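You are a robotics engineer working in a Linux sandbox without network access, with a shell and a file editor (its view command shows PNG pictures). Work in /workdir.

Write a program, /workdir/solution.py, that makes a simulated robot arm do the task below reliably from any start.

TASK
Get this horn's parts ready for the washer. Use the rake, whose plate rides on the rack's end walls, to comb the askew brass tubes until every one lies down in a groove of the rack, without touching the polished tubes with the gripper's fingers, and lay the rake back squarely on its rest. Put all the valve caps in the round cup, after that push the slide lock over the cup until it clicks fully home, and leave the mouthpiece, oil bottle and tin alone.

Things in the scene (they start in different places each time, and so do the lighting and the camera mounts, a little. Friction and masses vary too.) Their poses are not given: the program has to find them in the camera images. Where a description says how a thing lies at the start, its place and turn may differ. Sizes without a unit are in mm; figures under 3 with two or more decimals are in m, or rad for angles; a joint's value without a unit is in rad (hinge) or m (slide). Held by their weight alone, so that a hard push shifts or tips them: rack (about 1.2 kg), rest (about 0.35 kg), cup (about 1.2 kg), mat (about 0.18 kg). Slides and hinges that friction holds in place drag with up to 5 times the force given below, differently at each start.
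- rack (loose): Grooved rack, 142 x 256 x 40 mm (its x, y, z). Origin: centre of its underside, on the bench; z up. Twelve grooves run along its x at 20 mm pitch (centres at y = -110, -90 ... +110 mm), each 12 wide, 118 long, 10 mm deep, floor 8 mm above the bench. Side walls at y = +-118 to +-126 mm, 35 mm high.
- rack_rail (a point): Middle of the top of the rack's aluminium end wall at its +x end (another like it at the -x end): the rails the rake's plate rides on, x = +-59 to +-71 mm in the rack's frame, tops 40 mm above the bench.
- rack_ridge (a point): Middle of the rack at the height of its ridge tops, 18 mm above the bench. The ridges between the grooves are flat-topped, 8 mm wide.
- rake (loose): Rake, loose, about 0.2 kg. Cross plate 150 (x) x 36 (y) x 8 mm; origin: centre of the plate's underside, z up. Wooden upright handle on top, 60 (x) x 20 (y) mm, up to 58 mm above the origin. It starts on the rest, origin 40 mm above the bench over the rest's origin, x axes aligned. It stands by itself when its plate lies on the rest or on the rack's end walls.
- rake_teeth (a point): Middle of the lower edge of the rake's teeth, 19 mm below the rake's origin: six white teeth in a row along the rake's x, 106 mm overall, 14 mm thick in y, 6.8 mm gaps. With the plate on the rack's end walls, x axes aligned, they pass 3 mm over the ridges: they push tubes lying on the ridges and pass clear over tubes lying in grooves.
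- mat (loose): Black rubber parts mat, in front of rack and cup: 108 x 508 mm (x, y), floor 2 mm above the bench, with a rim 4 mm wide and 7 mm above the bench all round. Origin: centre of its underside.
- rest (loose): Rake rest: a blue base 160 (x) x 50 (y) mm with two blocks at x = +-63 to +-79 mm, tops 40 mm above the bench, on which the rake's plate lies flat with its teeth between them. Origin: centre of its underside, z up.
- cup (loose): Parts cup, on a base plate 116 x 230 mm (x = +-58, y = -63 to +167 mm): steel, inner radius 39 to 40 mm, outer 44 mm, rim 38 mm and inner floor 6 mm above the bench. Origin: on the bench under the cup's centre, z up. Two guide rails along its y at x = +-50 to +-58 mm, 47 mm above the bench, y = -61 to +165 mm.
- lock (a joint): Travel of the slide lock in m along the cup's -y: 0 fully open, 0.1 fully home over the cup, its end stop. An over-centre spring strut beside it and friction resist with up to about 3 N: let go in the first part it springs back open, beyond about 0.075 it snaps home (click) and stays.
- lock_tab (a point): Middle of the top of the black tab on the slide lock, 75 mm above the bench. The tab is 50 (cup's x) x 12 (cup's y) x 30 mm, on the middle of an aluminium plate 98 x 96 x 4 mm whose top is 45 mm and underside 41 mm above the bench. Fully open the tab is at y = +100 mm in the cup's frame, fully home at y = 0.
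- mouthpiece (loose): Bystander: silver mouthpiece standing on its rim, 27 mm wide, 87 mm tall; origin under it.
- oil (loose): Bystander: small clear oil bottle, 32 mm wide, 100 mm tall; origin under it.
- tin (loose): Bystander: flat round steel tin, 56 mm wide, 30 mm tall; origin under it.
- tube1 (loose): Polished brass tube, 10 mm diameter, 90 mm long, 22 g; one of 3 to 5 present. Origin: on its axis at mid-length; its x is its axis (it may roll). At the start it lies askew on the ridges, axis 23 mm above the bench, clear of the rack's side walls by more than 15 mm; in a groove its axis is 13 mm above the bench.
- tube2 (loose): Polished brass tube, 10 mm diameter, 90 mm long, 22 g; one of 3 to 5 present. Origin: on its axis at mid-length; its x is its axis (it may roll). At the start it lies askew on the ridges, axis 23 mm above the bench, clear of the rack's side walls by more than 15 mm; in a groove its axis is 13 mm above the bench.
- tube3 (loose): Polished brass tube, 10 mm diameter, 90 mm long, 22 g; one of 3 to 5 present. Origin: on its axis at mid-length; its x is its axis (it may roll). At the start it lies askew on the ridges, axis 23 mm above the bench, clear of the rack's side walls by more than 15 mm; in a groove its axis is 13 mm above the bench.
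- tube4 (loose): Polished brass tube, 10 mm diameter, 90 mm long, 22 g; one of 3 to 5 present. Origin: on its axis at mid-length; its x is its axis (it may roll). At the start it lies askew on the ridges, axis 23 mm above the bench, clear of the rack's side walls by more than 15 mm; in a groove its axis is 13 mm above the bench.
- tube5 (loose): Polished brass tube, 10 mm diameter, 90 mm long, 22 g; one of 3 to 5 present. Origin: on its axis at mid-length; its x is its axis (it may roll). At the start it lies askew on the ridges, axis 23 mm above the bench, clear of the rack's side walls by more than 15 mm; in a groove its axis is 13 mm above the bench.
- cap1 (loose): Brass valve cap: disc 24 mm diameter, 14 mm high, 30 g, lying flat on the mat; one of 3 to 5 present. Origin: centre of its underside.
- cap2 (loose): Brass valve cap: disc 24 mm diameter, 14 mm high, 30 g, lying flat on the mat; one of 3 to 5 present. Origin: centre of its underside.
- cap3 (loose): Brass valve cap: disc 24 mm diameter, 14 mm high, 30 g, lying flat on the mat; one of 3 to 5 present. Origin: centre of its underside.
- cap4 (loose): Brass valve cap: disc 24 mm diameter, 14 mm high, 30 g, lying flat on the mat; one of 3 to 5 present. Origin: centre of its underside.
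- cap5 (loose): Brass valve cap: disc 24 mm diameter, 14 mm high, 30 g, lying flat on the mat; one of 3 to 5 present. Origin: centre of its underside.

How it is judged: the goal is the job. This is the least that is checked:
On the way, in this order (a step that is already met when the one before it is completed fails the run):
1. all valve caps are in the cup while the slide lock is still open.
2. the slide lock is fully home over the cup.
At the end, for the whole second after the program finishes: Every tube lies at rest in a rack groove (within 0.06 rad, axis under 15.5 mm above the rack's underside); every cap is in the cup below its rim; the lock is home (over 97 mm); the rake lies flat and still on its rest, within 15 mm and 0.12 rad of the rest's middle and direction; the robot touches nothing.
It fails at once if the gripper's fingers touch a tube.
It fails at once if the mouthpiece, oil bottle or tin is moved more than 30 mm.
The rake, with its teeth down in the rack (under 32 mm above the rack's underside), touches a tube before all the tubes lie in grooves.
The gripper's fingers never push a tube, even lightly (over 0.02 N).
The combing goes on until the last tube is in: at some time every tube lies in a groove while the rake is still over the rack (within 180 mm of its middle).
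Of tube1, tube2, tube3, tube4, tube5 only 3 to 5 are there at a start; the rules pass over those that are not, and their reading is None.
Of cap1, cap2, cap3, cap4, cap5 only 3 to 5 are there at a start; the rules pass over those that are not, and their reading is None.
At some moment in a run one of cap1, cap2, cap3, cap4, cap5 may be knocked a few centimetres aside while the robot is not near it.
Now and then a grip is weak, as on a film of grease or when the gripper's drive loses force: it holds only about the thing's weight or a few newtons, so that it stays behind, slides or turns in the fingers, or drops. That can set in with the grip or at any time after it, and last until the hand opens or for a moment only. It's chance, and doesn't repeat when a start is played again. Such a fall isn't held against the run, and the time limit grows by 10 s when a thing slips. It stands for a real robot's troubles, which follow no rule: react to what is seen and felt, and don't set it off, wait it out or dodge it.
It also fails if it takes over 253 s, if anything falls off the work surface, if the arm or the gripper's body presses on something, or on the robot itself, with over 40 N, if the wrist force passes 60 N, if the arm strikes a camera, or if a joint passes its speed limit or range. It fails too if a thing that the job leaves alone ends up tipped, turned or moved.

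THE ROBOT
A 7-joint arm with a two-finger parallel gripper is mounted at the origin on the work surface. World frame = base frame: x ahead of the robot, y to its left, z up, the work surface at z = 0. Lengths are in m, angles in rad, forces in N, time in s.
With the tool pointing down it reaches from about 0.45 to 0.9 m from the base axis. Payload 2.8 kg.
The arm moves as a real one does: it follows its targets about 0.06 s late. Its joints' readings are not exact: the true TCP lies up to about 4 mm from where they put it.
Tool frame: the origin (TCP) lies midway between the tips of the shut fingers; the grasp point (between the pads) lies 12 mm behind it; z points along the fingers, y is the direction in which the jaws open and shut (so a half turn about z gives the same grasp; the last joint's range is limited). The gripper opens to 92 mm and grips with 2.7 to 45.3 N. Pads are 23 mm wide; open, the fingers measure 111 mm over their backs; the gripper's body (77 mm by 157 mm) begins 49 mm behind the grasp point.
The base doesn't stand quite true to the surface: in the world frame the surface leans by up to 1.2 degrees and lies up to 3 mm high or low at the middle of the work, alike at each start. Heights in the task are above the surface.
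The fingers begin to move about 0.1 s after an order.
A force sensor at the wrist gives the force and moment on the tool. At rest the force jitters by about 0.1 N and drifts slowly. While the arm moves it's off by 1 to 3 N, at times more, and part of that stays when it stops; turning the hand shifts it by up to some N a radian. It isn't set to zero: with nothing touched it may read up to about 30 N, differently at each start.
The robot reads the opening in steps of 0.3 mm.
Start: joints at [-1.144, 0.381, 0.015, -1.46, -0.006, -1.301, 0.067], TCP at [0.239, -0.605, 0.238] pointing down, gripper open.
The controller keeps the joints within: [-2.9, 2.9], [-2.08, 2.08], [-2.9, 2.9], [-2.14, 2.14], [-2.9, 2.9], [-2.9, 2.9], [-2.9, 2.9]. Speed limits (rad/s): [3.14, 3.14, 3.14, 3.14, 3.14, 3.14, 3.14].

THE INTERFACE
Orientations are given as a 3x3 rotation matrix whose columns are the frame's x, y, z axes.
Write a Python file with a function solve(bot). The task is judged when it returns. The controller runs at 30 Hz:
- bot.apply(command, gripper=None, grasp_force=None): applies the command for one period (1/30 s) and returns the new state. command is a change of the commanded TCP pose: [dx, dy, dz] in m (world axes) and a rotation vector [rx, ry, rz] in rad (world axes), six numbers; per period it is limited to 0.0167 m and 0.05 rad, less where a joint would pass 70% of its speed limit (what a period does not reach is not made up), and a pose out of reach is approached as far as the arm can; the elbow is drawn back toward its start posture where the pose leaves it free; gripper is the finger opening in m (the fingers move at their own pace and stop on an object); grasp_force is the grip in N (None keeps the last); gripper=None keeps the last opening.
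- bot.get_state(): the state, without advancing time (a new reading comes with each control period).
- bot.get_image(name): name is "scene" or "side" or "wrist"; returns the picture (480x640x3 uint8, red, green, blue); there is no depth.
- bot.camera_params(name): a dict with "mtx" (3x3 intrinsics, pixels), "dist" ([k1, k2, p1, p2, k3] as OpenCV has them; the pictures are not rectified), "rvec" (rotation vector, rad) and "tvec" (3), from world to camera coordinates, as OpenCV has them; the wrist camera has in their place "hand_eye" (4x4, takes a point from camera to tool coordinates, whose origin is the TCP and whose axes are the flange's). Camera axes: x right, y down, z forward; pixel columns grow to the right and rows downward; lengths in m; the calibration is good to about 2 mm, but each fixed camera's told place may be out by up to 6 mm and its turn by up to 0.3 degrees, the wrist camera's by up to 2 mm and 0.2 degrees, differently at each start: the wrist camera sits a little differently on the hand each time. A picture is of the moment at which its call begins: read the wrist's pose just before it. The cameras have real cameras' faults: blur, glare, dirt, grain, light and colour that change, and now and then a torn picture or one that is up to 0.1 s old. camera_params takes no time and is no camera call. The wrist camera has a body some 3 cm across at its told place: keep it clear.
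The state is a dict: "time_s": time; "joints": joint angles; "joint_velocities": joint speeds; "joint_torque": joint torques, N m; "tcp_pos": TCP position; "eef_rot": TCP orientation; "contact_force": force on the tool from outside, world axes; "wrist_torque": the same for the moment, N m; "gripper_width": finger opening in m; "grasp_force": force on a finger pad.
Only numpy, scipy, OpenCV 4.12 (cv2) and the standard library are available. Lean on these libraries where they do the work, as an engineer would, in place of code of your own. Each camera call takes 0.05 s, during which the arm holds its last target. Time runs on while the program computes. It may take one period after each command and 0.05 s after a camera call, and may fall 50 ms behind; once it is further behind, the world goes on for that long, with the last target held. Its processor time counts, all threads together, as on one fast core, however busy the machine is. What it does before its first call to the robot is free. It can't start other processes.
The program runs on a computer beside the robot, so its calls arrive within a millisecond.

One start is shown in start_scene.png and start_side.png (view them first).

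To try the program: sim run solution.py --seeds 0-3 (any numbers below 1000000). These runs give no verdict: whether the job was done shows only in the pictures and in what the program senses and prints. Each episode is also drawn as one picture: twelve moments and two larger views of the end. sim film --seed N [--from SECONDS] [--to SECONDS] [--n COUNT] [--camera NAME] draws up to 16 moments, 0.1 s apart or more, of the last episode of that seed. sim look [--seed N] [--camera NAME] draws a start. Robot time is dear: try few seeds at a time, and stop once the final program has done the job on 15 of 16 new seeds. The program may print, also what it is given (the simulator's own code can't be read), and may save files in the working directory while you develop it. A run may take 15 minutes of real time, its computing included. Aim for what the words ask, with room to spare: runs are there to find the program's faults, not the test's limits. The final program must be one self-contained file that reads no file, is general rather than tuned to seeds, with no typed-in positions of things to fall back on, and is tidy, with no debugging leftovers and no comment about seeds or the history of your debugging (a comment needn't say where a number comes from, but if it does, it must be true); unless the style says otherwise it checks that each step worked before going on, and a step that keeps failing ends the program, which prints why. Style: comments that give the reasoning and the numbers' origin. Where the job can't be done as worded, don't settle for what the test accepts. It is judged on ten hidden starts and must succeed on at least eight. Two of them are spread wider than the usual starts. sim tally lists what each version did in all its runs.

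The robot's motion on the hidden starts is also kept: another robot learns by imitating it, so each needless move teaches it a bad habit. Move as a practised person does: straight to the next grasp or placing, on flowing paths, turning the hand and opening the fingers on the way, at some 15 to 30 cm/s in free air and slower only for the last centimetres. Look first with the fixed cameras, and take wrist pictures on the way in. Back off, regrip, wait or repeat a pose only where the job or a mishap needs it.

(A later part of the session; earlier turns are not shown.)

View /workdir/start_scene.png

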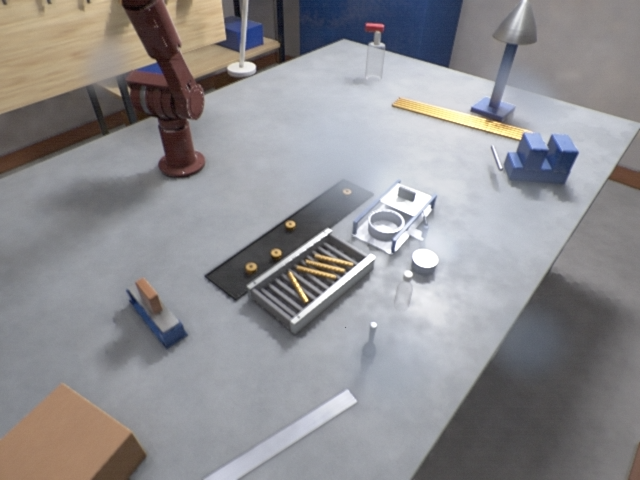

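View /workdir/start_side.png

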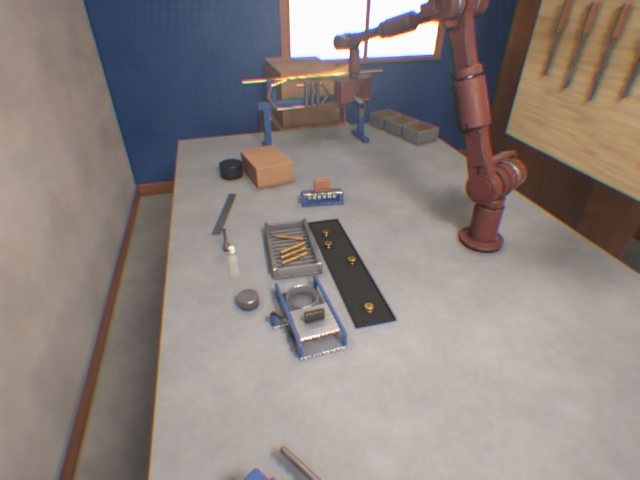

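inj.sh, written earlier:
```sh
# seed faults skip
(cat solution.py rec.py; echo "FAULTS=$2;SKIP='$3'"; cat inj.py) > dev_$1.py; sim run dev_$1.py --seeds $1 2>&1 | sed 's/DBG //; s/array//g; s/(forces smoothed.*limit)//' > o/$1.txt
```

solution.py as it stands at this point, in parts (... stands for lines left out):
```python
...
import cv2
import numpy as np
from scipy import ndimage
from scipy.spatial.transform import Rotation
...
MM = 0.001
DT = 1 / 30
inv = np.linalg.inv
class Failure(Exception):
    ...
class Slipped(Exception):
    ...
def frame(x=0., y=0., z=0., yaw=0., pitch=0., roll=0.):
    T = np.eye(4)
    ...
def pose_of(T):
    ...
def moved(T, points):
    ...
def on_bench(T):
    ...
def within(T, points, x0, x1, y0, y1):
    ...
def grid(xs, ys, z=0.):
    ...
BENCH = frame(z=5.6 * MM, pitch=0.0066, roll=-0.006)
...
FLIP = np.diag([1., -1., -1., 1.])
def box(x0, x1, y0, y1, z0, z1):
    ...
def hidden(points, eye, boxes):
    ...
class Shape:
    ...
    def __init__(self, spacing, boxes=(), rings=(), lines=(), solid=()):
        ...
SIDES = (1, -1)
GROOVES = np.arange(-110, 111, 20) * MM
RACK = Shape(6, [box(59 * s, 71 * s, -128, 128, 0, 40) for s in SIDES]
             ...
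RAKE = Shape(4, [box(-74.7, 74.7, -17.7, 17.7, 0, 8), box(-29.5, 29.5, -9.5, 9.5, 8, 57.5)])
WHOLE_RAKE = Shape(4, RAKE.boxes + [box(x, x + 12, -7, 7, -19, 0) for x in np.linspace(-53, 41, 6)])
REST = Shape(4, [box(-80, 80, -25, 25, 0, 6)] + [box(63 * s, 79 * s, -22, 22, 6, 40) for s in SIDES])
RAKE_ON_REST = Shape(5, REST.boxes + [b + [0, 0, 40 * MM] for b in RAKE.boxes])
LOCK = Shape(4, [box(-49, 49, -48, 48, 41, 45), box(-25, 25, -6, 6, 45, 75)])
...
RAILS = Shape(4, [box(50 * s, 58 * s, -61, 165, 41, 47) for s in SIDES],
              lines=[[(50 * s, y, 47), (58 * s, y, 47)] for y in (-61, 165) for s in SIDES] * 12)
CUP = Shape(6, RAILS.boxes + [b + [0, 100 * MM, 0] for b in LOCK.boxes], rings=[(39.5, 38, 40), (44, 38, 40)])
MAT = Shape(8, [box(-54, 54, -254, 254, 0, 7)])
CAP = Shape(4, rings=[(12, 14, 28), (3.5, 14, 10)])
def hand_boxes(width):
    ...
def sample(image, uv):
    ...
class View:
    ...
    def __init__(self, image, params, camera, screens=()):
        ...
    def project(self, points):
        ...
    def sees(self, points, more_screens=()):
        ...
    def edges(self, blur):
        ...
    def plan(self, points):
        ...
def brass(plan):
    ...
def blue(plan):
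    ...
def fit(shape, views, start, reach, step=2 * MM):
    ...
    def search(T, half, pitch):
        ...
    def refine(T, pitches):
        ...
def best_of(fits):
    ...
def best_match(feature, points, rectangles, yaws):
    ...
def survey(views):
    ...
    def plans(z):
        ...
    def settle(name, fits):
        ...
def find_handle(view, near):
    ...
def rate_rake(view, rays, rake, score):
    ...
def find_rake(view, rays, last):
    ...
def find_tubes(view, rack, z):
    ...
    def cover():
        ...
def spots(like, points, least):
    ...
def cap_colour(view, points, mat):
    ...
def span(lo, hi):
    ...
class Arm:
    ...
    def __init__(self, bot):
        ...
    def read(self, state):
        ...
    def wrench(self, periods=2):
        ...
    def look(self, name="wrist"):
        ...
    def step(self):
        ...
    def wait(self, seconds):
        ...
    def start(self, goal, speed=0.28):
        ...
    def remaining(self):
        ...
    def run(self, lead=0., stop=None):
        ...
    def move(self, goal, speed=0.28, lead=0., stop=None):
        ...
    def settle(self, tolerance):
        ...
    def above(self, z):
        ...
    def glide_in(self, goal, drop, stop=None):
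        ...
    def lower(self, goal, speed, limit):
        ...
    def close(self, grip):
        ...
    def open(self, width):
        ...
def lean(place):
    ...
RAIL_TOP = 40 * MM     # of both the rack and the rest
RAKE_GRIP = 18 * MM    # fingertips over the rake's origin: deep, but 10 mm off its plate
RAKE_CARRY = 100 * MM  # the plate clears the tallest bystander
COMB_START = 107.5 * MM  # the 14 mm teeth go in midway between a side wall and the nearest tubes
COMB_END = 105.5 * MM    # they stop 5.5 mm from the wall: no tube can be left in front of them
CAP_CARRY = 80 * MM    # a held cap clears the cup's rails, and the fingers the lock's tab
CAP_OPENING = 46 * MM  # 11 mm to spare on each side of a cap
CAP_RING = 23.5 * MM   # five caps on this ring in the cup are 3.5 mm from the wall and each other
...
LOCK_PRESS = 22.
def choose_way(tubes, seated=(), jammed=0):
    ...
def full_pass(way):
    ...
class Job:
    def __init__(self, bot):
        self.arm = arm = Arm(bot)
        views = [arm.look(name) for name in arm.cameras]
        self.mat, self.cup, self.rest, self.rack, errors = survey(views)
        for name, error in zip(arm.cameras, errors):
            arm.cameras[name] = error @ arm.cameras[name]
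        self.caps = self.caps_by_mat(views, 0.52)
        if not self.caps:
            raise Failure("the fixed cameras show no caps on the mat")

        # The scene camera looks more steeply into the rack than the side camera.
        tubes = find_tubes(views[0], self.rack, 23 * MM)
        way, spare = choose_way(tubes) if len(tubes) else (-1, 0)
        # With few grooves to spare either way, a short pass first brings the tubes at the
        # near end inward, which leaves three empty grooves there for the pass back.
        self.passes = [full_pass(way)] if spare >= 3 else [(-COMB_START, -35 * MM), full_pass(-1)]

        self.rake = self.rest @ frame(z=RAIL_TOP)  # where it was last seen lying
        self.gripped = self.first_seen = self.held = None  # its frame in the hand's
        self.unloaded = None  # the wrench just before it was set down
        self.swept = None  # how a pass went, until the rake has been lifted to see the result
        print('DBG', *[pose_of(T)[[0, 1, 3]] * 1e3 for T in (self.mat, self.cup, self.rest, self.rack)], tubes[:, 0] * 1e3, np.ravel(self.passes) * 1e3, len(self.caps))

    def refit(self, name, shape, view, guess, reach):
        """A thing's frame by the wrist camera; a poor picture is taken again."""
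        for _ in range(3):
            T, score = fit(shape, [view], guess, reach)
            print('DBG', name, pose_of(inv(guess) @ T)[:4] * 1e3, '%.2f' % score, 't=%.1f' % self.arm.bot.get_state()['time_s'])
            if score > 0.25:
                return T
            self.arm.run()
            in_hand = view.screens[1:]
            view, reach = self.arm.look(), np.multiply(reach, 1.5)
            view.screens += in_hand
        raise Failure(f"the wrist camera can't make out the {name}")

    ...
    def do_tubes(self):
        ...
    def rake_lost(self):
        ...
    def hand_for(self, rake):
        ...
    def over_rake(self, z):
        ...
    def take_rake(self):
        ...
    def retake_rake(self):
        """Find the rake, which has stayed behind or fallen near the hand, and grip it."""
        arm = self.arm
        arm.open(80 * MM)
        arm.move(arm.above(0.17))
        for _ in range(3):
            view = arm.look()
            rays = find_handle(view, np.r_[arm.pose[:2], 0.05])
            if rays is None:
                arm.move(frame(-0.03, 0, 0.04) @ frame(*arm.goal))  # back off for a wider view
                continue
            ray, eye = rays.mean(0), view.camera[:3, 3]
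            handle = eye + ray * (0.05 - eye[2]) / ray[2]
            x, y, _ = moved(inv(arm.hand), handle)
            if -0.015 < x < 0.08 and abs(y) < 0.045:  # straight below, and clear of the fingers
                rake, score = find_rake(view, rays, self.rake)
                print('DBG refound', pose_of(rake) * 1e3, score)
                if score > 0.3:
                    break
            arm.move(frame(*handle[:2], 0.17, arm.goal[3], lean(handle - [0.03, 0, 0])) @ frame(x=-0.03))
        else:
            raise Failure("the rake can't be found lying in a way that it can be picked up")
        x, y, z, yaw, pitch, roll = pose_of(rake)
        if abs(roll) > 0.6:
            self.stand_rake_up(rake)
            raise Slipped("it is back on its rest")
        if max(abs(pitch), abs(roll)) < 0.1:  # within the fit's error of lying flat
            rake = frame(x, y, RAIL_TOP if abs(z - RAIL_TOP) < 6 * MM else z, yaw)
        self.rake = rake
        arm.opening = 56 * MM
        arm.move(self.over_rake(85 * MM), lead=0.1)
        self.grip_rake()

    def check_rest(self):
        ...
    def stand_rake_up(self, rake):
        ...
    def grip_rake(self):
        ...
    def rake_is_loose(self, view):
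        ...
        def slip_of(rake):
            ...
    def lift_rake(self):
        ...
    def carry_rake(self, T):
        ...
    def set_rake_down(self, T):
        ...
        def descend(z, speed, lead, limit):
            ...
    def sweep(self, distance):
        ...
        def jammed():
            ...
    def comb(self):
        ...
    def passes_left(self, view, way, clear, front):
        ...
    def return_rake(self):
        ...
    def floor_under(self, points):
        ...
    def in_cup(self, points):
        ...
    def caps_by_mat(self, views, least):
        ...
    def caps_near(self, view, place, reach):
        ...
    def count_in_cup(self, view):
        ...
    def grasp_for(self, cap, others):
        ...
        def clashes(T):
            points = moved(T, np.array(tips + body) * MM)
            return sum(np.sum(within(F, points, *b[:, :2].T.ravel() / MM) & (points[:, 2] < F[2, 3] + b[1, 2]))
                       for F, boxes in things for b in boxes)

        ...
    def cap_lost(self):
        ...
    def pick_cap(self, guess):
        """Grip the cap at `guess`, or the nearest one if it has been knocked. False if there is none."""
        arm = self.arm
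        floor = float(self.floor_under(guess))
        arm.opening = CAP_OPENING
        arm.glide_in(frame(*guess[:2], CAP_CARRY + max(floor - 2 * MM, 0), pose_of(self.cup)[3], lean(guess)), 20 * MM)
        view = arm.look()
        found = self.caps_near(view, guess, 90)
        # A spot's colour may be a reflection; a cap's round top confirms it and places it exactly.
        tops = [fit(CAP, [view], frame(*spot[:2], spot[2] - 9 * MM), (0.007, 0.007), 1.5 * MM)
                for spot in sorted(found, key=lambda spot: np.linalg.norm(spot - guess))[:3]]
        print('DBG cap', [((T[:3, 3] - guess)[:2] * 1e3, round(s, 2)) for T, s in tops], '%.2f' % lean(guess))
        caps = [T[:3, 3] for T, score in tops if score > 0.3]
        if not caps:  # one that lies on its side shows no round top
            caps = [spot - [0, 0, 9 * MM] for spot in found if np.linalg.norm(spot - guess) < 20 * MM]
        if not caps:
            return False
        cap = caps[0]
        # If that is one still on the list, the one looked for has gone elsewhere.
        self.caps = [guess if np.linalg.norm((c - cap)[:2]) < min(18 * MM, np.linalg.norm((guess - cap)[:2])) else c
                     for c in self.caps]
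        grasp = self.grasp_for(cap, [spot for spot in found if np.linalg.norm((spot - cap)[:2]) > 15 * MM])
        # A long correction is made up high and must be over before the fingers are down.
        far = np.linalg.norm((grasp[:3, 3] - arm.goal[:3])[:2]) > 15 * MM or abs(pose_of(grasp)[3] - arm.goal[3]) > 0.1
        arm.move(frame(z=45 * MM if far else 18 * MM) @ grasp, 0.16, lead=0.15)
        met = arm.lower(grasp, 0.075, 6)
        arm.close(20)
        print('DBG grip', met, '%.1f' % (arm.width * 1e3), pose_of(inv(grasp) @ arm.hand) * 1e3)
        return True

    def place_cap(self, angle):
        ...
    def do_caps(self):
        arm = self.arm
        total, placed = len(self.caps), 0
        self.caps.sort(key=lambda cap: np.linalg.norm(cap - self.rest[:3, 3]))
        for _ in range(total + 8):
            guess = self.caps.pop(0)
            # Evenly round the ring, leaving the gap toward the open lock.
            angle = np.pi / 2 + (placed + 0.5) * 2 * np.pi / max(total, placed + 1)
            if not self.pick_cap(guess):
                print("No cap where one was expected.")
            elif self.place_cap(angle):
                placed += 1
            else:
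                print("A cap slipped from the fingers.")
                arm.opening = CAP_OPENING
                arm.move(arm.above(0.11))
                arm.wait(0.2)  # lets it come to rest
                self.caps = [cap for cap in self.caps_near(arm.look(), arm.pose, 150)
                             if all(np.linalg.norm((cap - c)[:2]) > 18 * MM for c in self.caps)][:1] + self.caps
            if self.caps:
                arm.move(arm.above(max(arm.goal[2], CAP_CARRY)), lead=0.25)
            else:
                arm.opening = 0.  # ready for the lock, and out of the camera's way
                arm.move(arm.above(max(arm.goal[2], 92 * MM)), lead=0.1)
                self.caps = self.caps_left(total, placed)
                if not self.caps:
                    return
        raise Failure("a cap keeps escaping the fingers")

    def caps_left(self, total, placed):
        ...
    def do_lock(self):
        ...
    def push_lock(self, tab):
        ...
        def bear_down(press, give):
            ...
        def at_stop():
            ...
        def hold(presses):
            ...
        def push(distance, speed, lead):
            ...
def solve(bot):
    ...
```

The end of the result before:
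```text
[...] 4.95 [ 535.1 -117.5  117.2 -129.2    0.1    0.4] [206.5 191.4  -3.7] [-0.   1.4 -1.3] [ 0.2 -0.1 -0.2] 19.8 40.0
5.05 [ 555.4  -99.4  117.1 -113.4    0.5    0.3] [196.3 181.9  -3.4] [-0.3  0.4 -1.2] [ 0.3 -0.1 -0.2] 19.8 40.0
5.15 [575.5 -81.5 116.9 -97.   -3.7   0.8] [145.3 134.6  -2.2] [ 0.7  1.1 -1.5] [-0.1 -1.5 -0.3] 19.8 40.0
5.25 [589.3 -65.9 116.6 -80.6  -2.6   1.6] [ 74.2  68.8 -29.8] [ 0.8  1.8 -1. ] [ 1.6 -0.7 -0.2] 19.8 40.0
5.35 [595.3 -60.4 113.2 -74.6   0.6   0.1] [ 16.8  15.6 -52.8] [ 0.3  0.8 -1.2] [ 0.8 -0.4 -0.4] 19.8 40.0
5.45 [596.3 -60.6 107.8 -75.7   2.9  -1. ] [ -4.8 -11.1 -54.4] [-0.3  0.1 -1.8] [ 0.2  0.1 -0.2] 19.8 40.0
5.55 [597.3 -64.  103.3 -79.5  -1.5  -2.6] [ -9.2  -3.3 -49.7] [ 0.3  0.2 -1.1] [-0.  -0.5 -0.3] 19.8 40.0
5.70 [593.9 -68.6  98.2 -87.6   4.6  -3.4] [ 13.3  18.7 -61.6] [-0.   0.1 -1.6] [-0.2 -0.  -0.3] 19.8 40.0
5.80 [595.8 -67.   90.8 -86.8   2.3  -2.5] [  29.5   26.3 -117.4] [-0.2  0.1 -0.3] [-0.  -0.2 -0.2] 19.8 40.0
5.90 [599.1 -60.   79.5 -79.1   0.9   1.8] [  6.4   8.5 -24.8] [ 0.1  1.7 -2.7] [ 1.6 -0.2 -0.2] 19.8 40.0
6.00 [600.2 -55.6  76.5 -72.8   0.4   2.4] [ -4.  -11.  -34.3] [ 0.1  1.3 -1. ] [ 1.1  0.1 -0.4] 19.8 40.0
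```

```bash
cd /workdir && (sh inj.sh 12 "[(4.3,8,.026)]" caps & sh inj.sh 7 "[(4.3,8,.026)]" caps & sh inj.sh 6 "[(4.5,8,.03),(13.5,8,.03)]" rake & wait); cat o/12.txt o/7.txt o/6.txt
```

```text
seed 12: ran (33.57 s, 0.41 s of it while the program computed)
  peaks : {'wrist_N': 6.43, 'joint_speed': 0.57}
  printed:
    [473.5 132.7   3.9] [614.6 271.7 -25.1] [ 410.8 -243.9 -265.8] [618.1  45.3 -80.7] [-68.5 -40.   14.   30.5] [-107.5  105.5] 4
    rake [-11.9  -5.5  -2.4  20.3] 0.43 t=2.4
    first [ 2.7 18.8] [ 1.1 -0.2 50.4]
    held [-0.  -0.8 -7.2] 0.47
    Picking the rake up again: it fell.
    refound [  428.7  -181.2    17.3  -134.3    40.7 -1710.7] 0.5012803077697754
    The rake has toppled; standing it on its rest.
    rest [ -0.8  -1.8   0.  -28.3] 0.3840903639793396
    down [-0.   0.2 41.8 -1.2  2.2  2.3]
    Picking the rake up again: it is back on its rest.
    refound [ 395.5 -245.3   38.6 -249.5    0.     0. ] 0.5720474720001221
    first [ 1.5 11.5] [ 0.3 -0.1 53. ]
    held [0. 0. 0.] 0.47
    held [ -0.3  -1.2 -41.9] 0.43
    rack [ 4.   3.1 -0.4 -0. ] 0.46 t=22.5
    down [ 0.2  0.4 38.6  0.2 -0.4 -0.5]
    sweep False [-0.1  0.  -0.4 -0.5] [ 0.7  0.6  2.6 -0.4] [ 1.2  1.4  8.2 -0.2] [ -0.3 107.6  38.8   2.3  -0.1   0.4]
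    held [-0.2  0.3  2.9] 0.49
    rack [ 1.  -1.  -0.6  4.1] 0.64 t=28.2
    tubes [-50.5 -31.   30.5  50.    0.    0.    0.    0. ]
    rest [ -0.9  -1.6   0.  -21.8] 0.41431504487991333
    held [-0.  -0.5 -7.2] 0.48
    down [-0.2  0.2 39.6  0.3  1.   0.3]
    placed [ 0.   0.2 39.   0.   0.   0. ] 0.5754862427711487
    Done: tubes in their grooves, rake on its rest, caps in the cup, lock home.
    key 3922851
seed 12 drawn, picture: /workdir/pics/film_46_12.png
1 run
seed 7: ran (36.85 s, 0.65 s of it while the program computed)
  peaks : {'wrist_N': 5.86, 'joint_speed': 0.46}
  printed:
    [484.  -20.5  -2.2] [631.7 122.2  -3.3] [ 481.  -368.2   16.5] [ 639.4 -111.3  -67.6] [-71.5 -49.   41.   68. ] [-107.5  -35.   107.5 -105.5] 4
    rake [-8.1 -4.8 -1.6  8.4] 0.47 t=2.4
    first [ -1.6 -31.8] [-1.2  0.1 54.2]
    held [-0.1 -2.7  5.8] 0.47
    Picking the rake up again: it fell.
    refound [  490.8  -303.7    19.2   -39.4    21.1 -1596.7] 0.5550587177276611
    The rake has toppled; standing it on its rest.
    rest [ 0.  -1.5  0.  -6.5] 0.3351619243621826
    down [-0.2  0.5 43.9 -1.6  0.3  2.2]
    Picking the rake up again: it is back on its rest.
    refound [ 470.6 -371.7   38.8    9.3    0.     0. ] 0.5690342783927917
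    first [-0.8 11.5] [ 0.5  0.2 53. ]
    held [  0.   -3.  -28.9] 0.48
    held [ -0.4  -1.4 -17.3] 0.47
    rack [ 2.   0.2 -1.4  2. ] 0.52 t=22.2
    down [-0.1  0.1 38.4  0.1  0.5  0.1]
    sweep False [-0.2 -0.3  0.7 -0.6] [ 0.5  0.7  2.4 -0.6] [ 1.   1.5  5.4 -0.5] [ -0.  -33.7  38.2   1.4   0.5  -0.8]
    held [ -0.3  -1.2 -14.4] 0.46
    held [ -0.3  -0.3 -40.4] 0.41
    rack [ 1.5 -0.5  0.   5.1] 0.52 t=26.4
    down [ 0.2  0.3 39.1  0.4 -0.3 -0.3]
    sweep False [-0.1  0.1 -0.6 -0.5] [ 0.3  0.7  2.6 -0.2] [1.1 1.8 7.1 1.4] [  -0.6 -108.5   39.5   -2.5    0.    -0.5]
    held [ -0.4  -2.3 -17.3] 0.45
    rack [-1.5  0.6 -1.6 -3.1] 0.59 t=32.0
    tubes [-49.  -10.   30.5  51.5   0.    0.    0.    0. ]
    rest [ -0.6  -0.9   0.  -10.9] 0.2660972476005554
    held [  0.   -4.3 -31.8] 0.49
    down [ 0.1 -0.2 35.6  0.2  0.1 -0.3]
    placed [-0.2 -0.2 39.   3.8  0.   0. ] 0.5615164041519165
    Done: tubes in their grooves, rake on its rest, caps in the cup, lock home.
    key 4125357
seed 7 drawn, picture: /workdir/pics/film_47_7.png
1 run
seed 6: ran (30.44 s, 0.19 s of it while the program computed)
  peaks : {'wrist_N': 1.72, 'joint_speed': 0.26}
  printed:
    [470.1  46.   -1.7] [610.6 206.   36.4] [ 467.4 -363.1 -154.4] [621.4 -53.3 -32. ] [-79.  -50.5   9.5  38.   68. ] [-107.5  -35.   107.5 -105.5] 4
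    cap [(([-3.2, -9.8]), 0.59), (([-3.6, 60.5]), 0.66)] 0.03
    grip False 23.2 [-1.6 -1.6 -1.4 -3.6  1.3  0. ]
    A cap slipped from the fingers.
    cap [(([1.6, 0.4]), 0.61), (([ 1.5, 72.1]), 0.67)] 0.04
    grip False 23.2 [-0.3  0.1 -1.2 -0.2  0.6  0.1]
    cup [-5.7 -5.3 -1.4  2.2] 0.41 t=9.8
    release False 23.5 [-2.7  0.3 40.5  1.   3.  -0.8]
    cap [(([-5.5, -7.8]), 0.63)] 0.07
    grip False 23.2 [ 0.2  0.7 -1.6  0.6  1.   0. ]
    A cap slipped from the fingers.
    cap [(([-2.2,  0.6]), 0.58)] 0.10
    grip False 23.2 [-0.   0.1 -1.   0.1  0.3 -0.2]
    cup [ 0.5  0.6 -0.8  5.6] 0.42 t=18.4
    release False 23.5 [-5.1 -1.8 41.3 -2.2  3.1 -0.5]
    cap [(([-5.2, -6.2]), 0.64)] 0.00
    grip False 23.2 [-0.9  0.2 -1.8  0.4  1.9 -0.7]
    cup [-0.1 -1.6  0.8 -3.3] 0.42 t=23.2
    release False 23.5 [-2.2  0.6 40.7  1.2  3.6 -0.8]
    cap [(([-2.9, -5.5]), 0.67)] 0.00
    grip False 23.2 [-0.2 -1.1 -1.7 -1.8  1.2 -0.7]
    cup [0.6 0.3 0.4 4.5] 0.42 t=28.0
    release False 23.5 [-1.   0.8 40.4  0.9  2.7 -0.6]
    counted 3 of 4 4
    Done: tubes in their grooves, rake on its rest, caps in the cup, lock home.
    key 4103110
seed 6 drawn, picture: /workdir/pics/film_48_6.png
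1 run
```

```bash
cd /workdir && (sh inj.sh 12 "[(19.1,8,.03)]" none & sh inj.sh 6 "[(5.2,8,.03)]" rake & sh inj.sh 10 "[(5.6,8,.03)]" rake & wait); cat o/12.txt o/6.txt o/10.txt | cut -c1-200
```

```text
seed 12: ran (45.68 s, 0.26 s of it while the program computed)
  peaks : {'wrist_N': 22.6, 'joint_speed': 0.28}
  printed:
    [473.5 132.7   3.9] [614.6 271.7 -25.1] [ 410.8 -243.9 -265.8] [618.1  45.3 -80.7] [-68.5 -40.   14.   30.5] [-107.5  105.5] 4
    rake [-11.7  -5.3  -2.   16.9] 0.43 t=2.5
    first [ 2.1 11.5] [ 1.1 -0.2 51.7]
    held [-0.2 -0.3  0. ] 0.48
    held [-0.3 -0.6  0. ] 0.44
    rack [ 3.8  1.9 -3.4 -0. ] 0.45 t=5.8
    down [ 0.   0.1 39.  -0.4 -0.2 -0.1]
    sweep False [ 0.1  0.1  1.4 -0.5] [ 0.7  0.7  2.6 -0.5] [ 1.   1.1  4.8 -0.4] [ -0.3 107.3  39.1   0.8   0.    0.2]
    held [-0.4 -0.3  4.3] 0.48
    rack [ 1.   0.2 -0.4  3.1] 0.64 t=11.4
    tubes [-50.5 -31.   30.5  50.    0.    0.    0.    0. ]
    held [ 0.  -0.3 -2.9] 0.47
    down [-0.1  0.1 39.5  0.4  1.1  0.4]
    placed [ 0.  0. 39. -0.  0.  0.] 0.5762374401092529
    cap [(([2.9, 2.6]), 0.61), (([34.1, 85.5]), 0.64)] 0.00
    grip False 23.2 [-0.7  0.1 -1.5  0.5  1.3 -0.3]
    A cap slipped from the fingers.
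    cap [(([-2. , -0.7]), 0.6), (([34.5, 55.6]), 0.44), (([-11. ,  95.9]), 0.54)] 0.00
    grip False 23.2 [-0.  -0.4 -1.7 -1.2  0.8  0. ]
    cup [ 6.2  3.6 -0.6 -2.2] 0.45 t=24.2
    release False 23.5 [-0.5 -1.7 38.8 -2.1  2.2 -0.6]
    cap [(([51.1, 65.5]), 0.49)] 0.00
    grip False 23.2 [ 3.  -4.5 -1.5 -6.9 -1.  -2.8]
    cup [ 0.   1.  -2.6  0. ] 0.47 t=29.7
    release False 23.5 [ 0.2 -1.6 39.8 -2.9  1.1 -0.8]
    cap [(([5.4, 5.3]), 0.63), (([ 6. , 84.8]), 0.63)] 0.00
    grip False 23.2 [-1.4  1.6 -1.9  3.7  1.7 -0.2]
    cup [-1.  -0.8 -1.   0. ] 0.42 t=34.2
    release False 23.5 [-1.4 -0.  40.2  1.1  3.9 -1.8]
    cap [(([6.7, 4.5]), 0.6)] 0.00
    grip False 23.2 [-2.   2.2 -1.7  4.6  1.9 -0.3]
    cup [ 0.2 -0.4 -0.6  0. ] 0.46 t=38.7
    release False 23.5 [-0.9 -0.2 40.2  0.2  3.  -1.7]
    counted 4 of 4 4
    lock end [ 1.1 16.5 44.1 -1.6  4.7 21.5] max [ 3.4  4.7 22.6]
    cup's rails [ -1.8  -2.3   0.  -15.4] 0.51 t=44.3
    tab 0.2 0.62
    Done: tubes in their grooves, rake on its rest, caps in the cup, lock home.
    key 3922851
seed 12 drawn, picture: /workdir/pics/film_50_12.png
1 run
seed 6: ran (29.42 s, 0.36 s of it while the program computed)
  peaks : {'wrist_N': 3.01, 'joint_speed': 0.25}
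  printed:
    [470.1  46.   -1.7] [610.6 206.   36.4] [ 467.4 -363.1 -154.4] [621.4 -53.3 -32. ] [-79.  -50.5   9.5  38.   68. ] [-107.5  -35.   107.5 -105.5] 4
    cap [(([-3. , -9.8]), 0.6), (([-3.6, 60.5]), 0.66)] 0.03
    grip False 23.2 [-1.6 -1.6 -1.4 -3.6  1.3  0. ]
    A cap slipped from the fingers.
    cap [(([-5.5, -8.1]), 0.65)] 0.07
    grip False 23.2 [-0.3 -0.7 -1.1 -1.9  0.5 -0. ]
    cup [-6.  -5.3 -1.   0. ] 0.41 t=10.4
    release False 23.5 [-4.4 -1.5 41.1 -1.8  2.8 -0.9]
    cap [(([-5. , -6.5]), 0.63)] 0.00
    grip False 23.2 [-0.9  0.2 -1.7  0.7  1.7 -0.7]
    cup [ 0.7  0.5 -1.   7.8] 0.42 t=15.1
    release False 23.5 [-2.2  0.4 40.8  1.2  3.5 -0.9]
    cap [(([-2.9, -5.3]), 0.67)] 0.00
    grip False 23.2 [-0.2 -0.9 -1.7 -1.3  1.1 -0.7]
    cup [ 0.3 -1.5  0.6  0. ] 0.41 t=19.8
    release False 23.5 [-0.7 -0.6 40.5 -1.4  2.8 -0.6]
    counted 2 of 4 3
    cap [(([ -6.9, -10.3]), 0.26)] 0.00
    grip False 25.0 [-0.2  0.1 -1.6  0.2  0.8  0.4]
    cup [0.2 0.2 0.4 0. ] 0.42 t=27.0
    release False 26.0 [-0.7 -0.8 40.3 -0.3  2.6 -0.4]
    counted 3 of 4 4
    Done: tubes in their grooves, rake on its rest, caps in the cup, lock home.
    key 4103110
seed 6 drawn, picture: /workdir/pics/film_51_6.png
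1 run
seed 10: ran (34.54 s, 0.24 s of it while the program computed)
  peaks : {'wrist_N': 19.87, 'joint_speed': 0.33}
  printed:
    [440.1 -36.9  -0.9] [592.7 113.   63.2] [ 454.6 -346.2   21.5] [ 601.2 -146.   -92.6] [-74.5 -46.   11.   68. ] [-107.5  105.5] 4
    cap [(([-6.3, -7. ]), 0.67), (([11.1, 93.1]), 0.26)] 0.00
    grip False 23.2 [-3.1 -1.2 -1.2 -3.4  3.3  0.9]
    A cap slipped from the fingers.
    cap [(([-5.3,  0.2]), 0.51)] 0.00
    grip True 0.6 [-0.5  3.8 39.   2.  -1.3  2.5]
    A cap slipped from the fingers.
    cap [(([-16.8, -87.6]), 0.16)] 0.00
    No cap where one was expected.
    cap [(([-6.9, -5. ]), 0.65)] 0.01
    grip False 23.2 [-0.3  0.3 -1.2  0.1  0.7  0.3]
    cup [-15.2  -3.1  -1.   24.5] 0.24 t=15.7
    cup [-16.9 -12.1  -3.4  16.7] 0.30 t=15.9
    release True 23.5 [-0.1  1.9 43.4  2.1  0.6 -0.2]
    cap [(([-7. , -5.2]), 0.67), (([-23.8,  75.2]), 0.56)] 0.00
    grip False 23.2 [-0.5  0.1 -1.7  0.3  1.4 -0.4]
    cup [ -0.  -10.9  -3.6   0. ] 0.42 t=20.2
    release False 23.5 [-1.5 -1.7 40.  -1.9  1.9 -0.2]
    cap [(([-5.8, -6. ]), 0.66)] 0.00
    grip False 23.2 [-0.7  0.1 -1.6  0.7  1.7 -0.7]
    cup [-0.2 -1.  -2.4  0. ] 0.45 t=25.0
    release False 23.5 [-1.9 -0.2 40.8 -0.8  3.6 -0.2]
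    counted 2 of 4 3
    cap [(([-10.5,  -2.5]), 0.53)] 0.00
    grip False 23.2 [-0.1  0.6 -1.3 -0.2 -0.1 -0.2]
    cup [ 0.4  0.1 -3.2  2.2] 0.43 t=32.1
    release False 23.5 [-0.3  0.7 39.9  1.9  0.8 -0.1]
    counted 3 of 4 4
    Done: tubes in their grooves, rake on its rest, caps in the cup, lock home.
    key 4363159
seed 10 drawn, picture: /workdir/pics/film_49_10.png
1 run
```

```bash
cd /workdir && cat show.py; python3 show.py 4363159 4 17; cp m.png m0.png; python3 show.py 4103110 4 29; cp m.png m1.png
```

View /workdir/m0.png

View /workdir/m1.png

```text
import sys,pickle,cv2,numpy as np
D=pickle.load(open('r/%s.pkl'%sys.argv[1],'rb'))
a,b=(float(x) for x in sys.argv[2:4]) if len(sys.argv)>3 else (0,1e9)
o=[]
for k,(n,s,im) in enumerate(D['im']):
    if a<=s['time_s']<=b and (n=='wrist' or len(sys.argv)>4):
        im=im[:400,:,::-1].copy();cv2.putText(im,'%d %.1f'%(k,s['time_s']),(5,390),0,.7,(0,255,0),2);o.append(im)
o=o[:20];c=4 if len(o)>12 else 3
while len(o)%c:o.append(o[0]*0)
cv2.imwrite('m.png',np.vstack([np.hstack(o[i:i+c]) for i in range(0,len(o),c)]))
```

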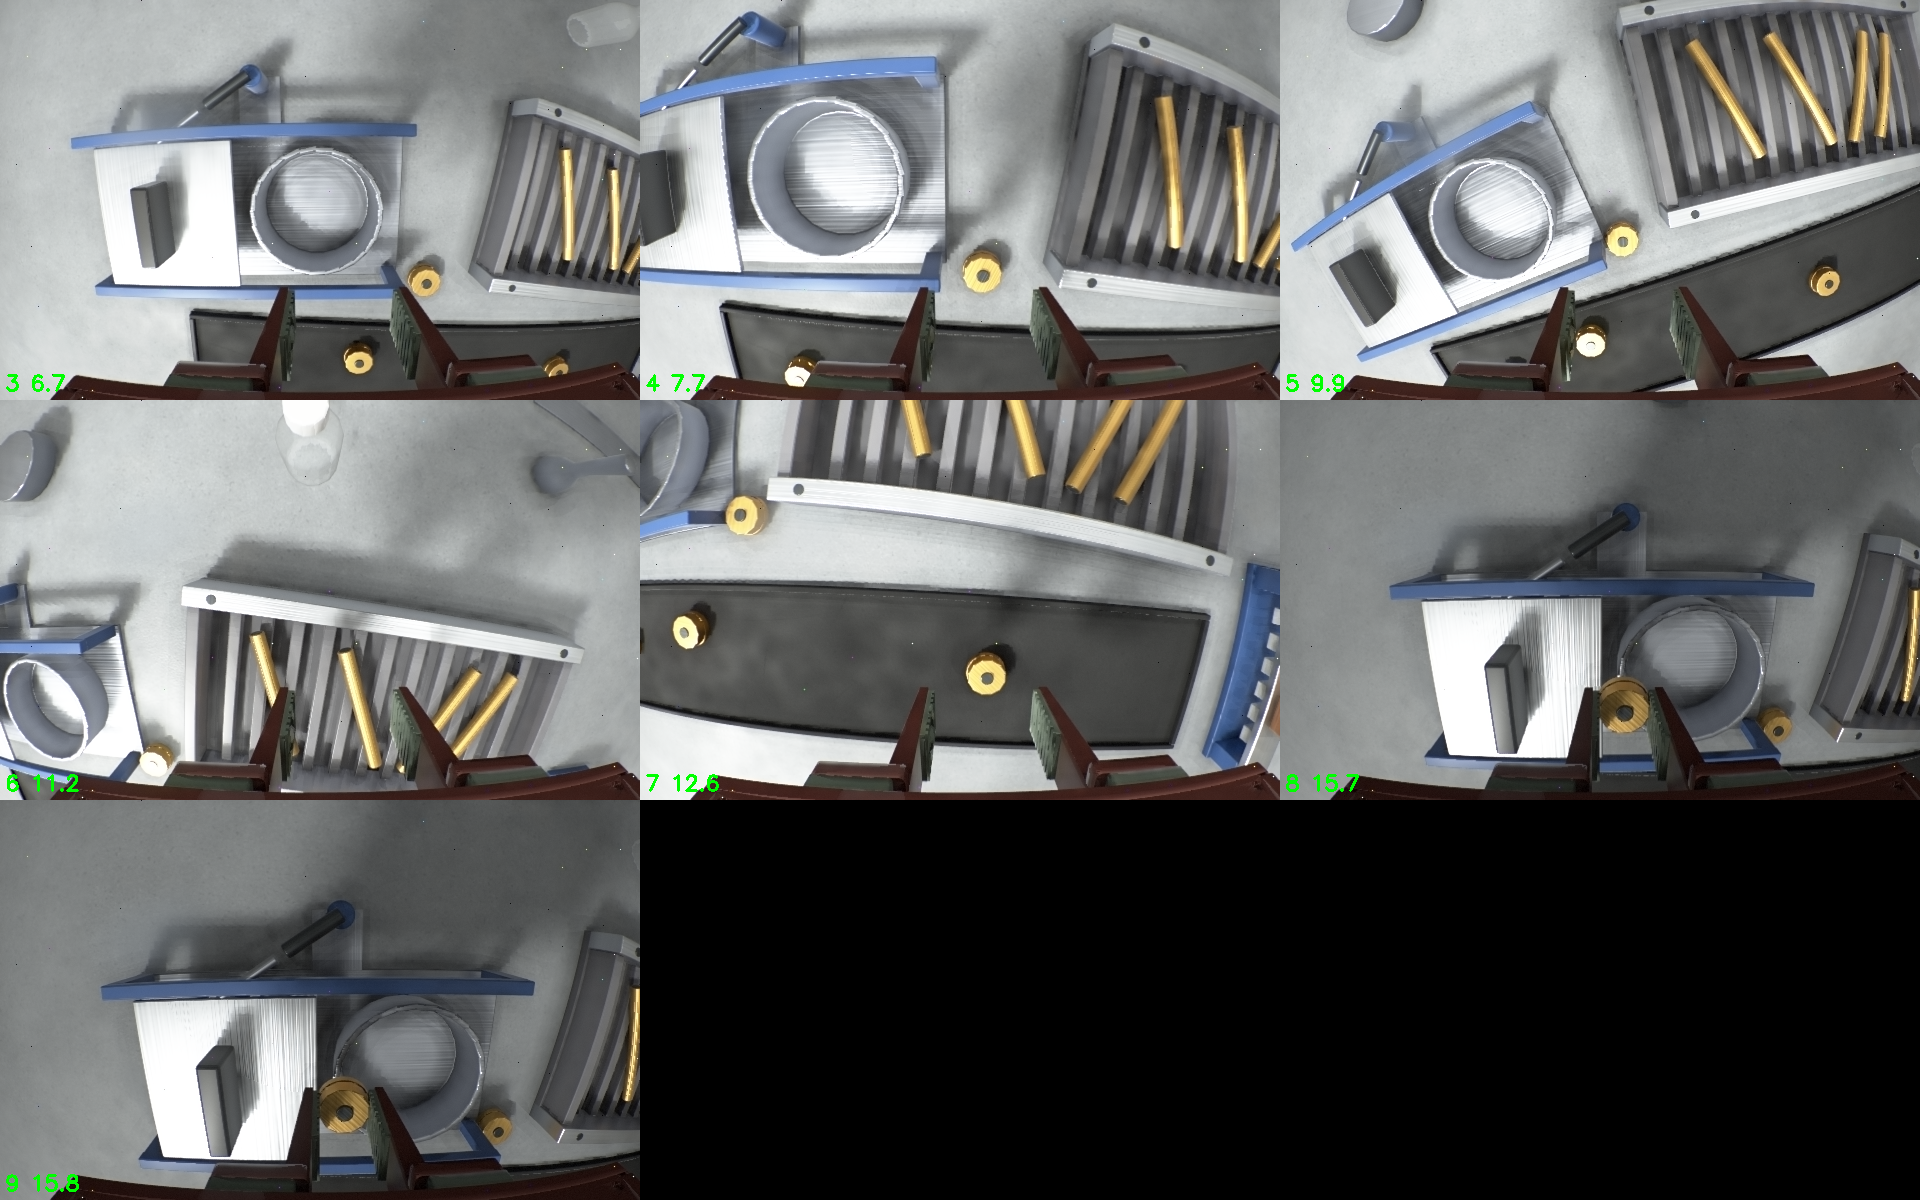

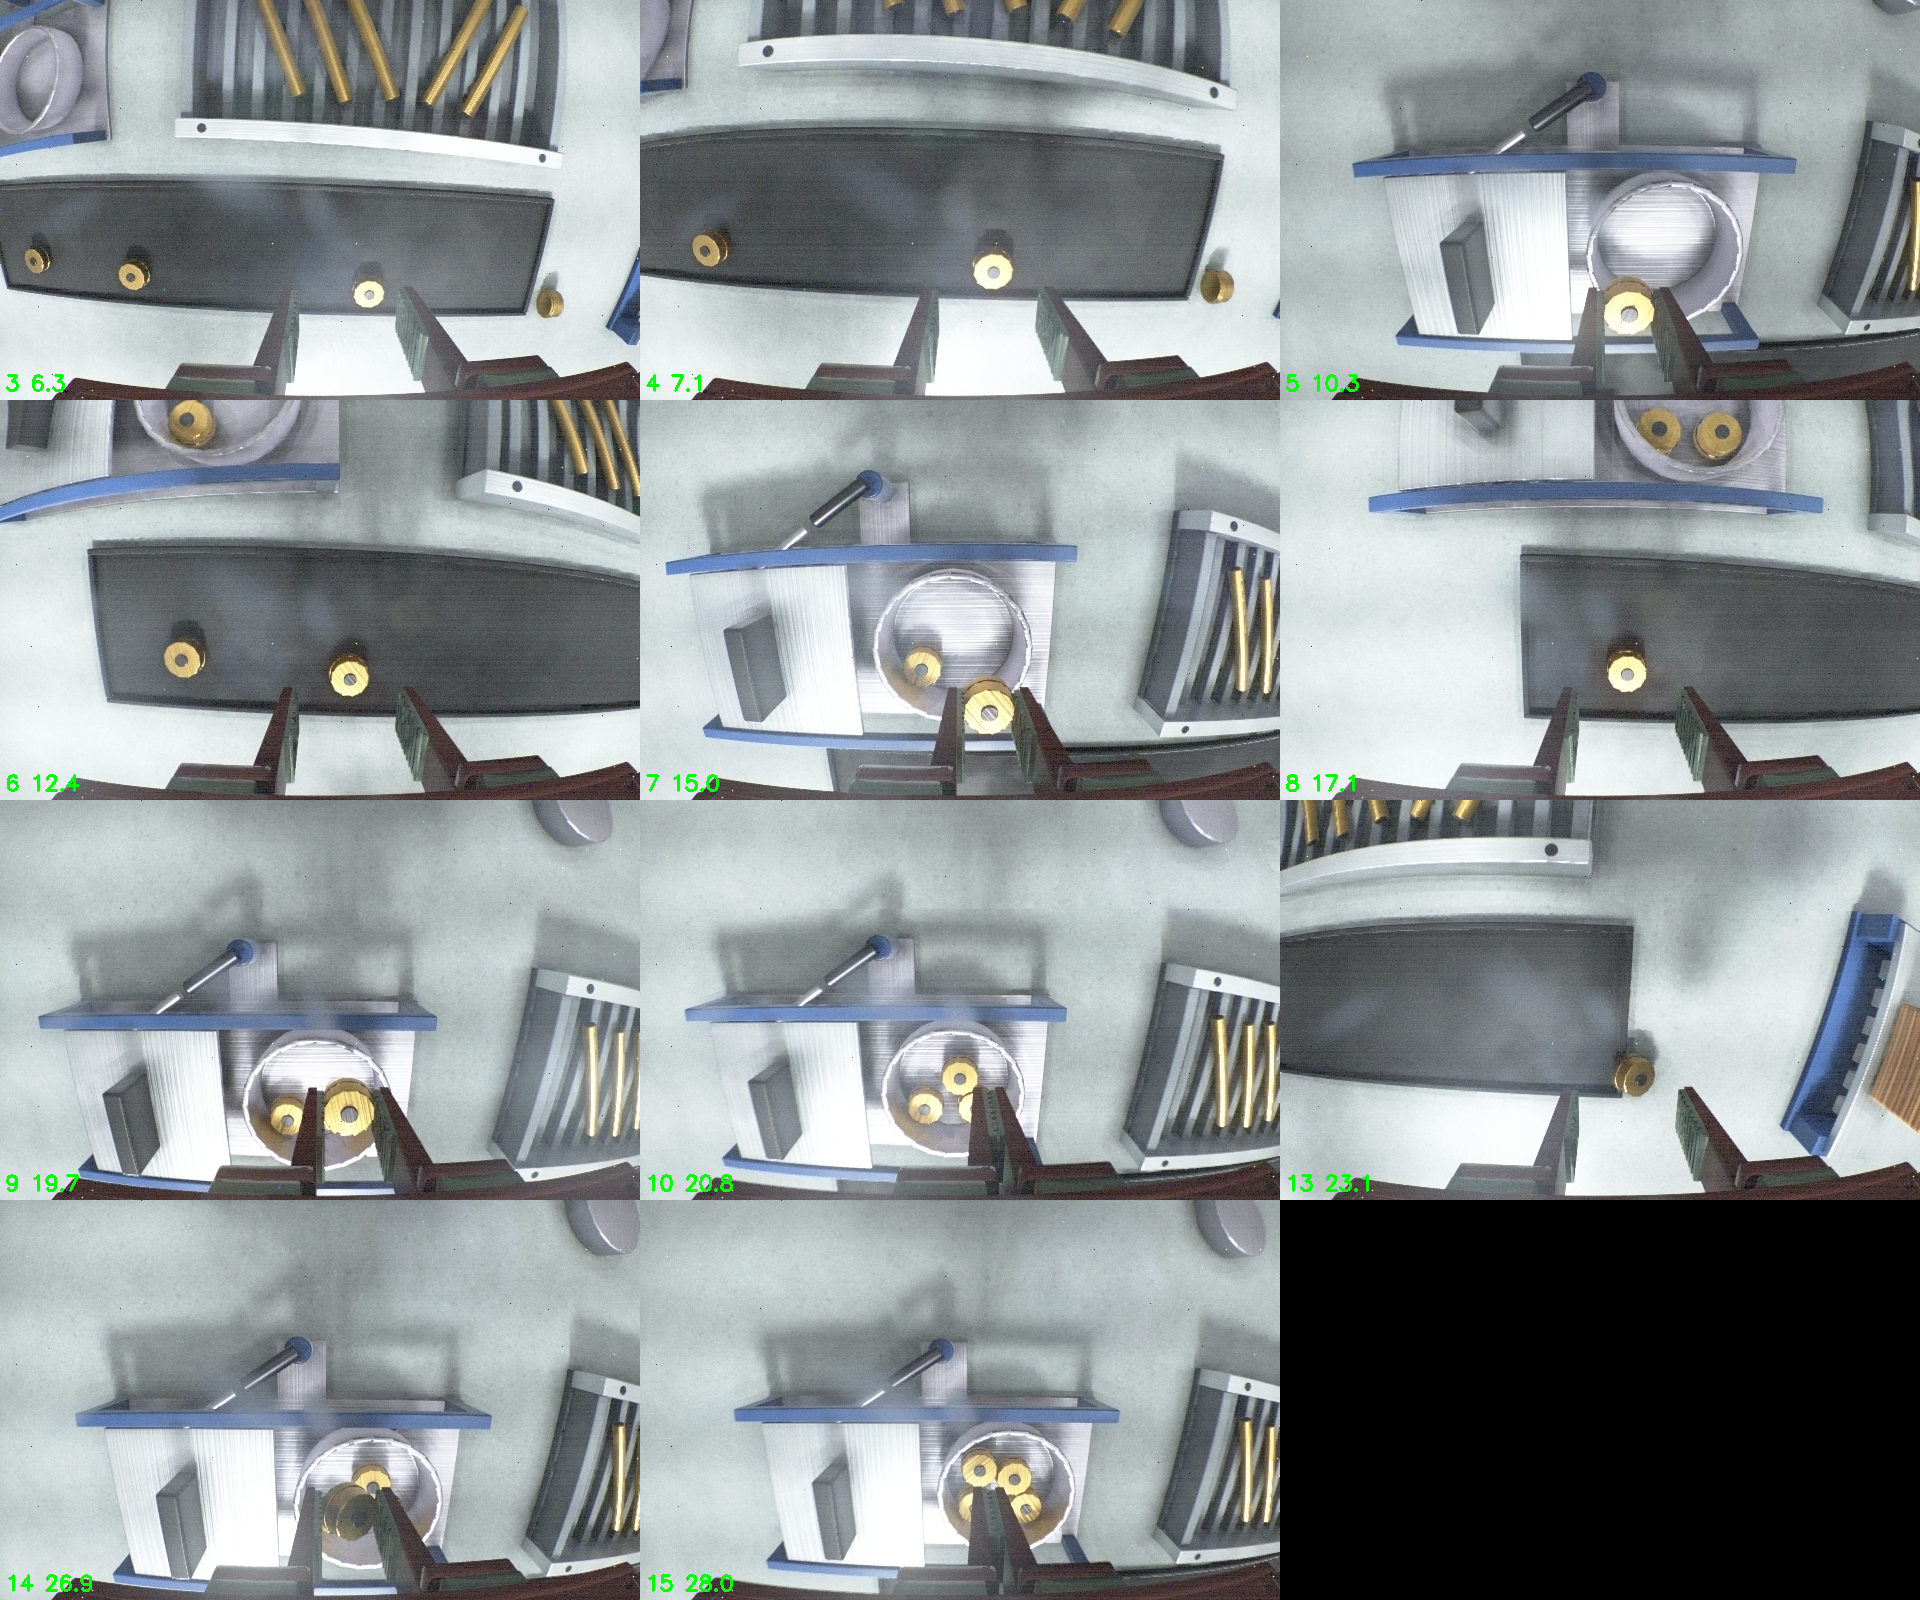

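```bash
cd /workdir && python3 - <<'E'
s=open('solution.py').read()
def rep(a,b):
    global s
    assert s.count(a)==1,a
    s=s.replace(a,b)
rep('''        for _ in range(3):
            T, score = fit(shape, [view], guess, reach)
''','''        for least in (0.33, 0.33, 0.25):  # a doubtful fit counts only if a wider search finds no better
            T, score = fit(shape, [view], guess, reach)
''')
rep('''            if score > 0.25:
                return T
            self.arm.run()''','''            if score > least:
                return T
            self.arm.run()''')
rep('''        views = [arm.look(name) for name in arm.cameras]
        self.mat, self.cup, self.rest, self.rack, errors = survey(views)
''','''        for tries_left in (2, 1, 0):  # a picture may be torn or blurred
            views = [arm.look(name) for name in arm.cameras]
            try:
                self.mat, self.cup, self.rest, self.rack, errors = survey(views)
                break
            except Failure:
                if not tries_left:
                    raise
''')
rep('''        self.swept = None  # how''','''        self.blocked = []  # grasps of a cap at which a finger landed on something
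        self.swept = None  # how''')
rep('''            points = moved(T, np.array(tips + body) * MM)
''','''            if any(np.allclose(T, other, atol=0.02) for other in self.blocked):
                return np.inf
            points = moved(T, np.array(tips + body) * MM)
''')
rep('''        grasp = self.grasp_for(cap, [spot''','''        if not within(self.mat, cap, -54, 54, -254, 254):  # a stray may lie close by the cup or the rack
            fits = [(T, *fit(shape, [view], T, (0.014, 0.014, 0, 0.04))) for shape, T in ((CUP, self.cup), (RACK, self.rack))]
            self.cup, self.rack = [new if score > 0.33 else old for old, new, score in fits]
        grasp = self.grasp_for(cap, [spot''')
rep('''        met = arm.lower(grasp, 0.075, 6)
        arm.close(20)
        print('DBG grip', met,''','''        if arm.lower(grasp, 0.075, 6) and arm.pose[2] > grasp[2, 3] + 5 * MM:
            self.blocked.append(grasp)  # shutting the fingers now would shove whatever they stand on
            return False
        arm.close(20)
        print('DBG grip',''')
rep('''or the nearest one if it has been knocked. False if there is none."""''','''or the nearest one if it has been knocked. False if none can be."""''')
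rep('"No cap where one was expected."','"No cap to grip where one was expected; the last check will look for it."')
open('solution.py','w').write(s)
E
(sh inj.sh 10 "[(5.6,8,.03)]" rake & sh inj.sh 11 "[(5.45,8,.03)]" rake & wait); cat o/10.txt o/11.txt | cut -c1-200
```

```text
seed 10: ran (27.49 s, 0.41 s of it while the program computed)
  peaks : {'wrist_N': 3.55, 'joint_speed': 0.22}
  printed:
    [440.1 -36.9  -0.9] [592.7 113.   63.2] [ 454.6 -346.2   21.5] [ 601.2 -146.   -92.6] [-74.5 -46.   11.   68. ] [-107.5  105.5] 4
    cap [(([-6.3, -7. ]), 0.67), (([11.1, 93.1]), 0.27)] 0.00
    grip 23.2 [-3.1 -1.2 -1.2 -3.4  3.3  0.9]
    A cap slipped from the fingers.
    cap [(([-5.1,  2.2]), 0.51)] 0.00
    grip 23.2 [-0.8  0.3 -1.5  0.5  1.2 -0. ]
    cup [ 0.7  2.1 -3.6 22.3] 0.41 t=10.3
    release False 23.5 [-1.   0.4 40.6 -3.2  2.6 -0.2]
    cap [(([-7. , -5.1]), 0.65)] 0.01
    grip 23.2 [ 0.1  0.7 -1.5  0.5  1.1  0.2]
    cup [-0.4  1.  -3.8  0. ] 0.44 t=15.8
    release False 23.2 [-2.  -0.3 40.8  0.   3.2 -0.1]
    cap [(([-7.2, -5.2]), 0.67), (([-23.7,  75.3]), 0.55)] 0.00
    grip 23.2 [-0.6  0.3 -1.7  0.7  1.5 -0.3]
    cup [ 0.5 -0.7 -1.6  0. ] 0.44 t=20.3
    release False 23.5 [-2.1 -0.3 40.8 -0.6  3.6 -0.4]
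    cap [(([-5.7, -6. ]), 0.65)] 0.00
    grip 23.2 [-0.7  0.1 -1.6  0.4  1.8 -0.7]
    cup [ 0.  -0.5 -2.6  2.2] 0.44 t=25.0
    release False 23.5 [-1.8  0.2 40.7 -0.2  3.6 -0.4]
    counted 4 of 4 4
    Done: tubes in their grooves, rake on its rest, caps in the cup, lock home.
    key 4363159
seed 10 drawn, picture: /workdir/pics/film_52_10.png
1 run
seed 11: ran (35.21 s, 0.36 s of it while the program computed)
  peaks : {'wrist_N': 3.27, 'joint_speed': 0.28}
  printed:
    [437.7 -36.9   3. ] [596.1 105.9  44.8] [ 409.2 -370.5 -236.7] [ 581.9 -132.6 -113.9] [-73.   36.5  69.5] [ 107.5 -105.5] 5
    cap [(([-9.7,  1. ]), 0.6), (([-38.5,  65.6]), 0.68)] 0.00
    grip 23.2 [-1.7  0.7 -1.3 -0.1  3.2  1.3]
    A cap slipped from the fingers.
    cap [] 0.00
    No cap to grip where one was expected; the last check will look for it.
    cap [(([-6.3,  2.3]), 0.68), (([36.9, 92.2]), 0.61)] 0.12
    grip 23.2 [-0.   0.  -1.3 -0.9  0.6  0.1]
    cup [-8.   1.5 -1.6 -5.6] 0.43 t=12.6
    release False 23.5 [-7.2  0.4 41.6  1.2  3.2 -0.3]
    cap [(([-6.5,  2.4]), 0.62), (([58.6, 65.1]), 0.4)] 0.05
    grip 23.2 [-0.4  0.2 -1.6  0.   1.1 -0.1]
    cup [ 0.2  0.7 -3.   4.5] 0.44 t=17.6
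    release False 23.5 [-3.7 -1.4 41.1 -2.1  3.2 -0.3]
    cap [(([-4.9,  3.3]), 0.63), (([ 67.2, -38.6]), 0.46), (([-30.5,  86.4]), 0.61)] 0.08
    grip 23.2 [-0.1 -0.  -1.6 -0.2  1.1 -0.2]
    cup [-0.2 -0.3 -2.4 -2.2] 0.44 t=22.2
    release False 23.5 [-4.8 -0.  41.1 -0.   3.3 -0.3]
    cap [(([-4.2,  3.1]), 0.58)] 0.11
    grip 23.2 [ 0.2 -1.1 -1.6 -2.2  1.  -0.1]
    cup [ 0.5 -0.6 -1.4  0. ] 0.46 t=27.1
    release False 23.5 [-5.7 -0.  41.3 -0.4  3.2 -0.2]
    counted 2 of 5 4
    cap [(([-4.5,  1.8]), 0.5)] 0.00
    grip 23.2 [-0.5 -0.1 -1.3  0.5  1.9 -0.6]
    cup [ 0.5  1.5 -2.  16.7] 0.48 t=32.7
    release False 23.5 [-0.7 -1.3 40.6 -4.4  2.8  0.1]
    counted 3 of 5 5
    Done: tubes in their grooves, rake on its rest, caps in the cup, lock home.
    key 3777115
seed 11 drawn, picture: /workdir/pics/film_53_11.png
1 run
```

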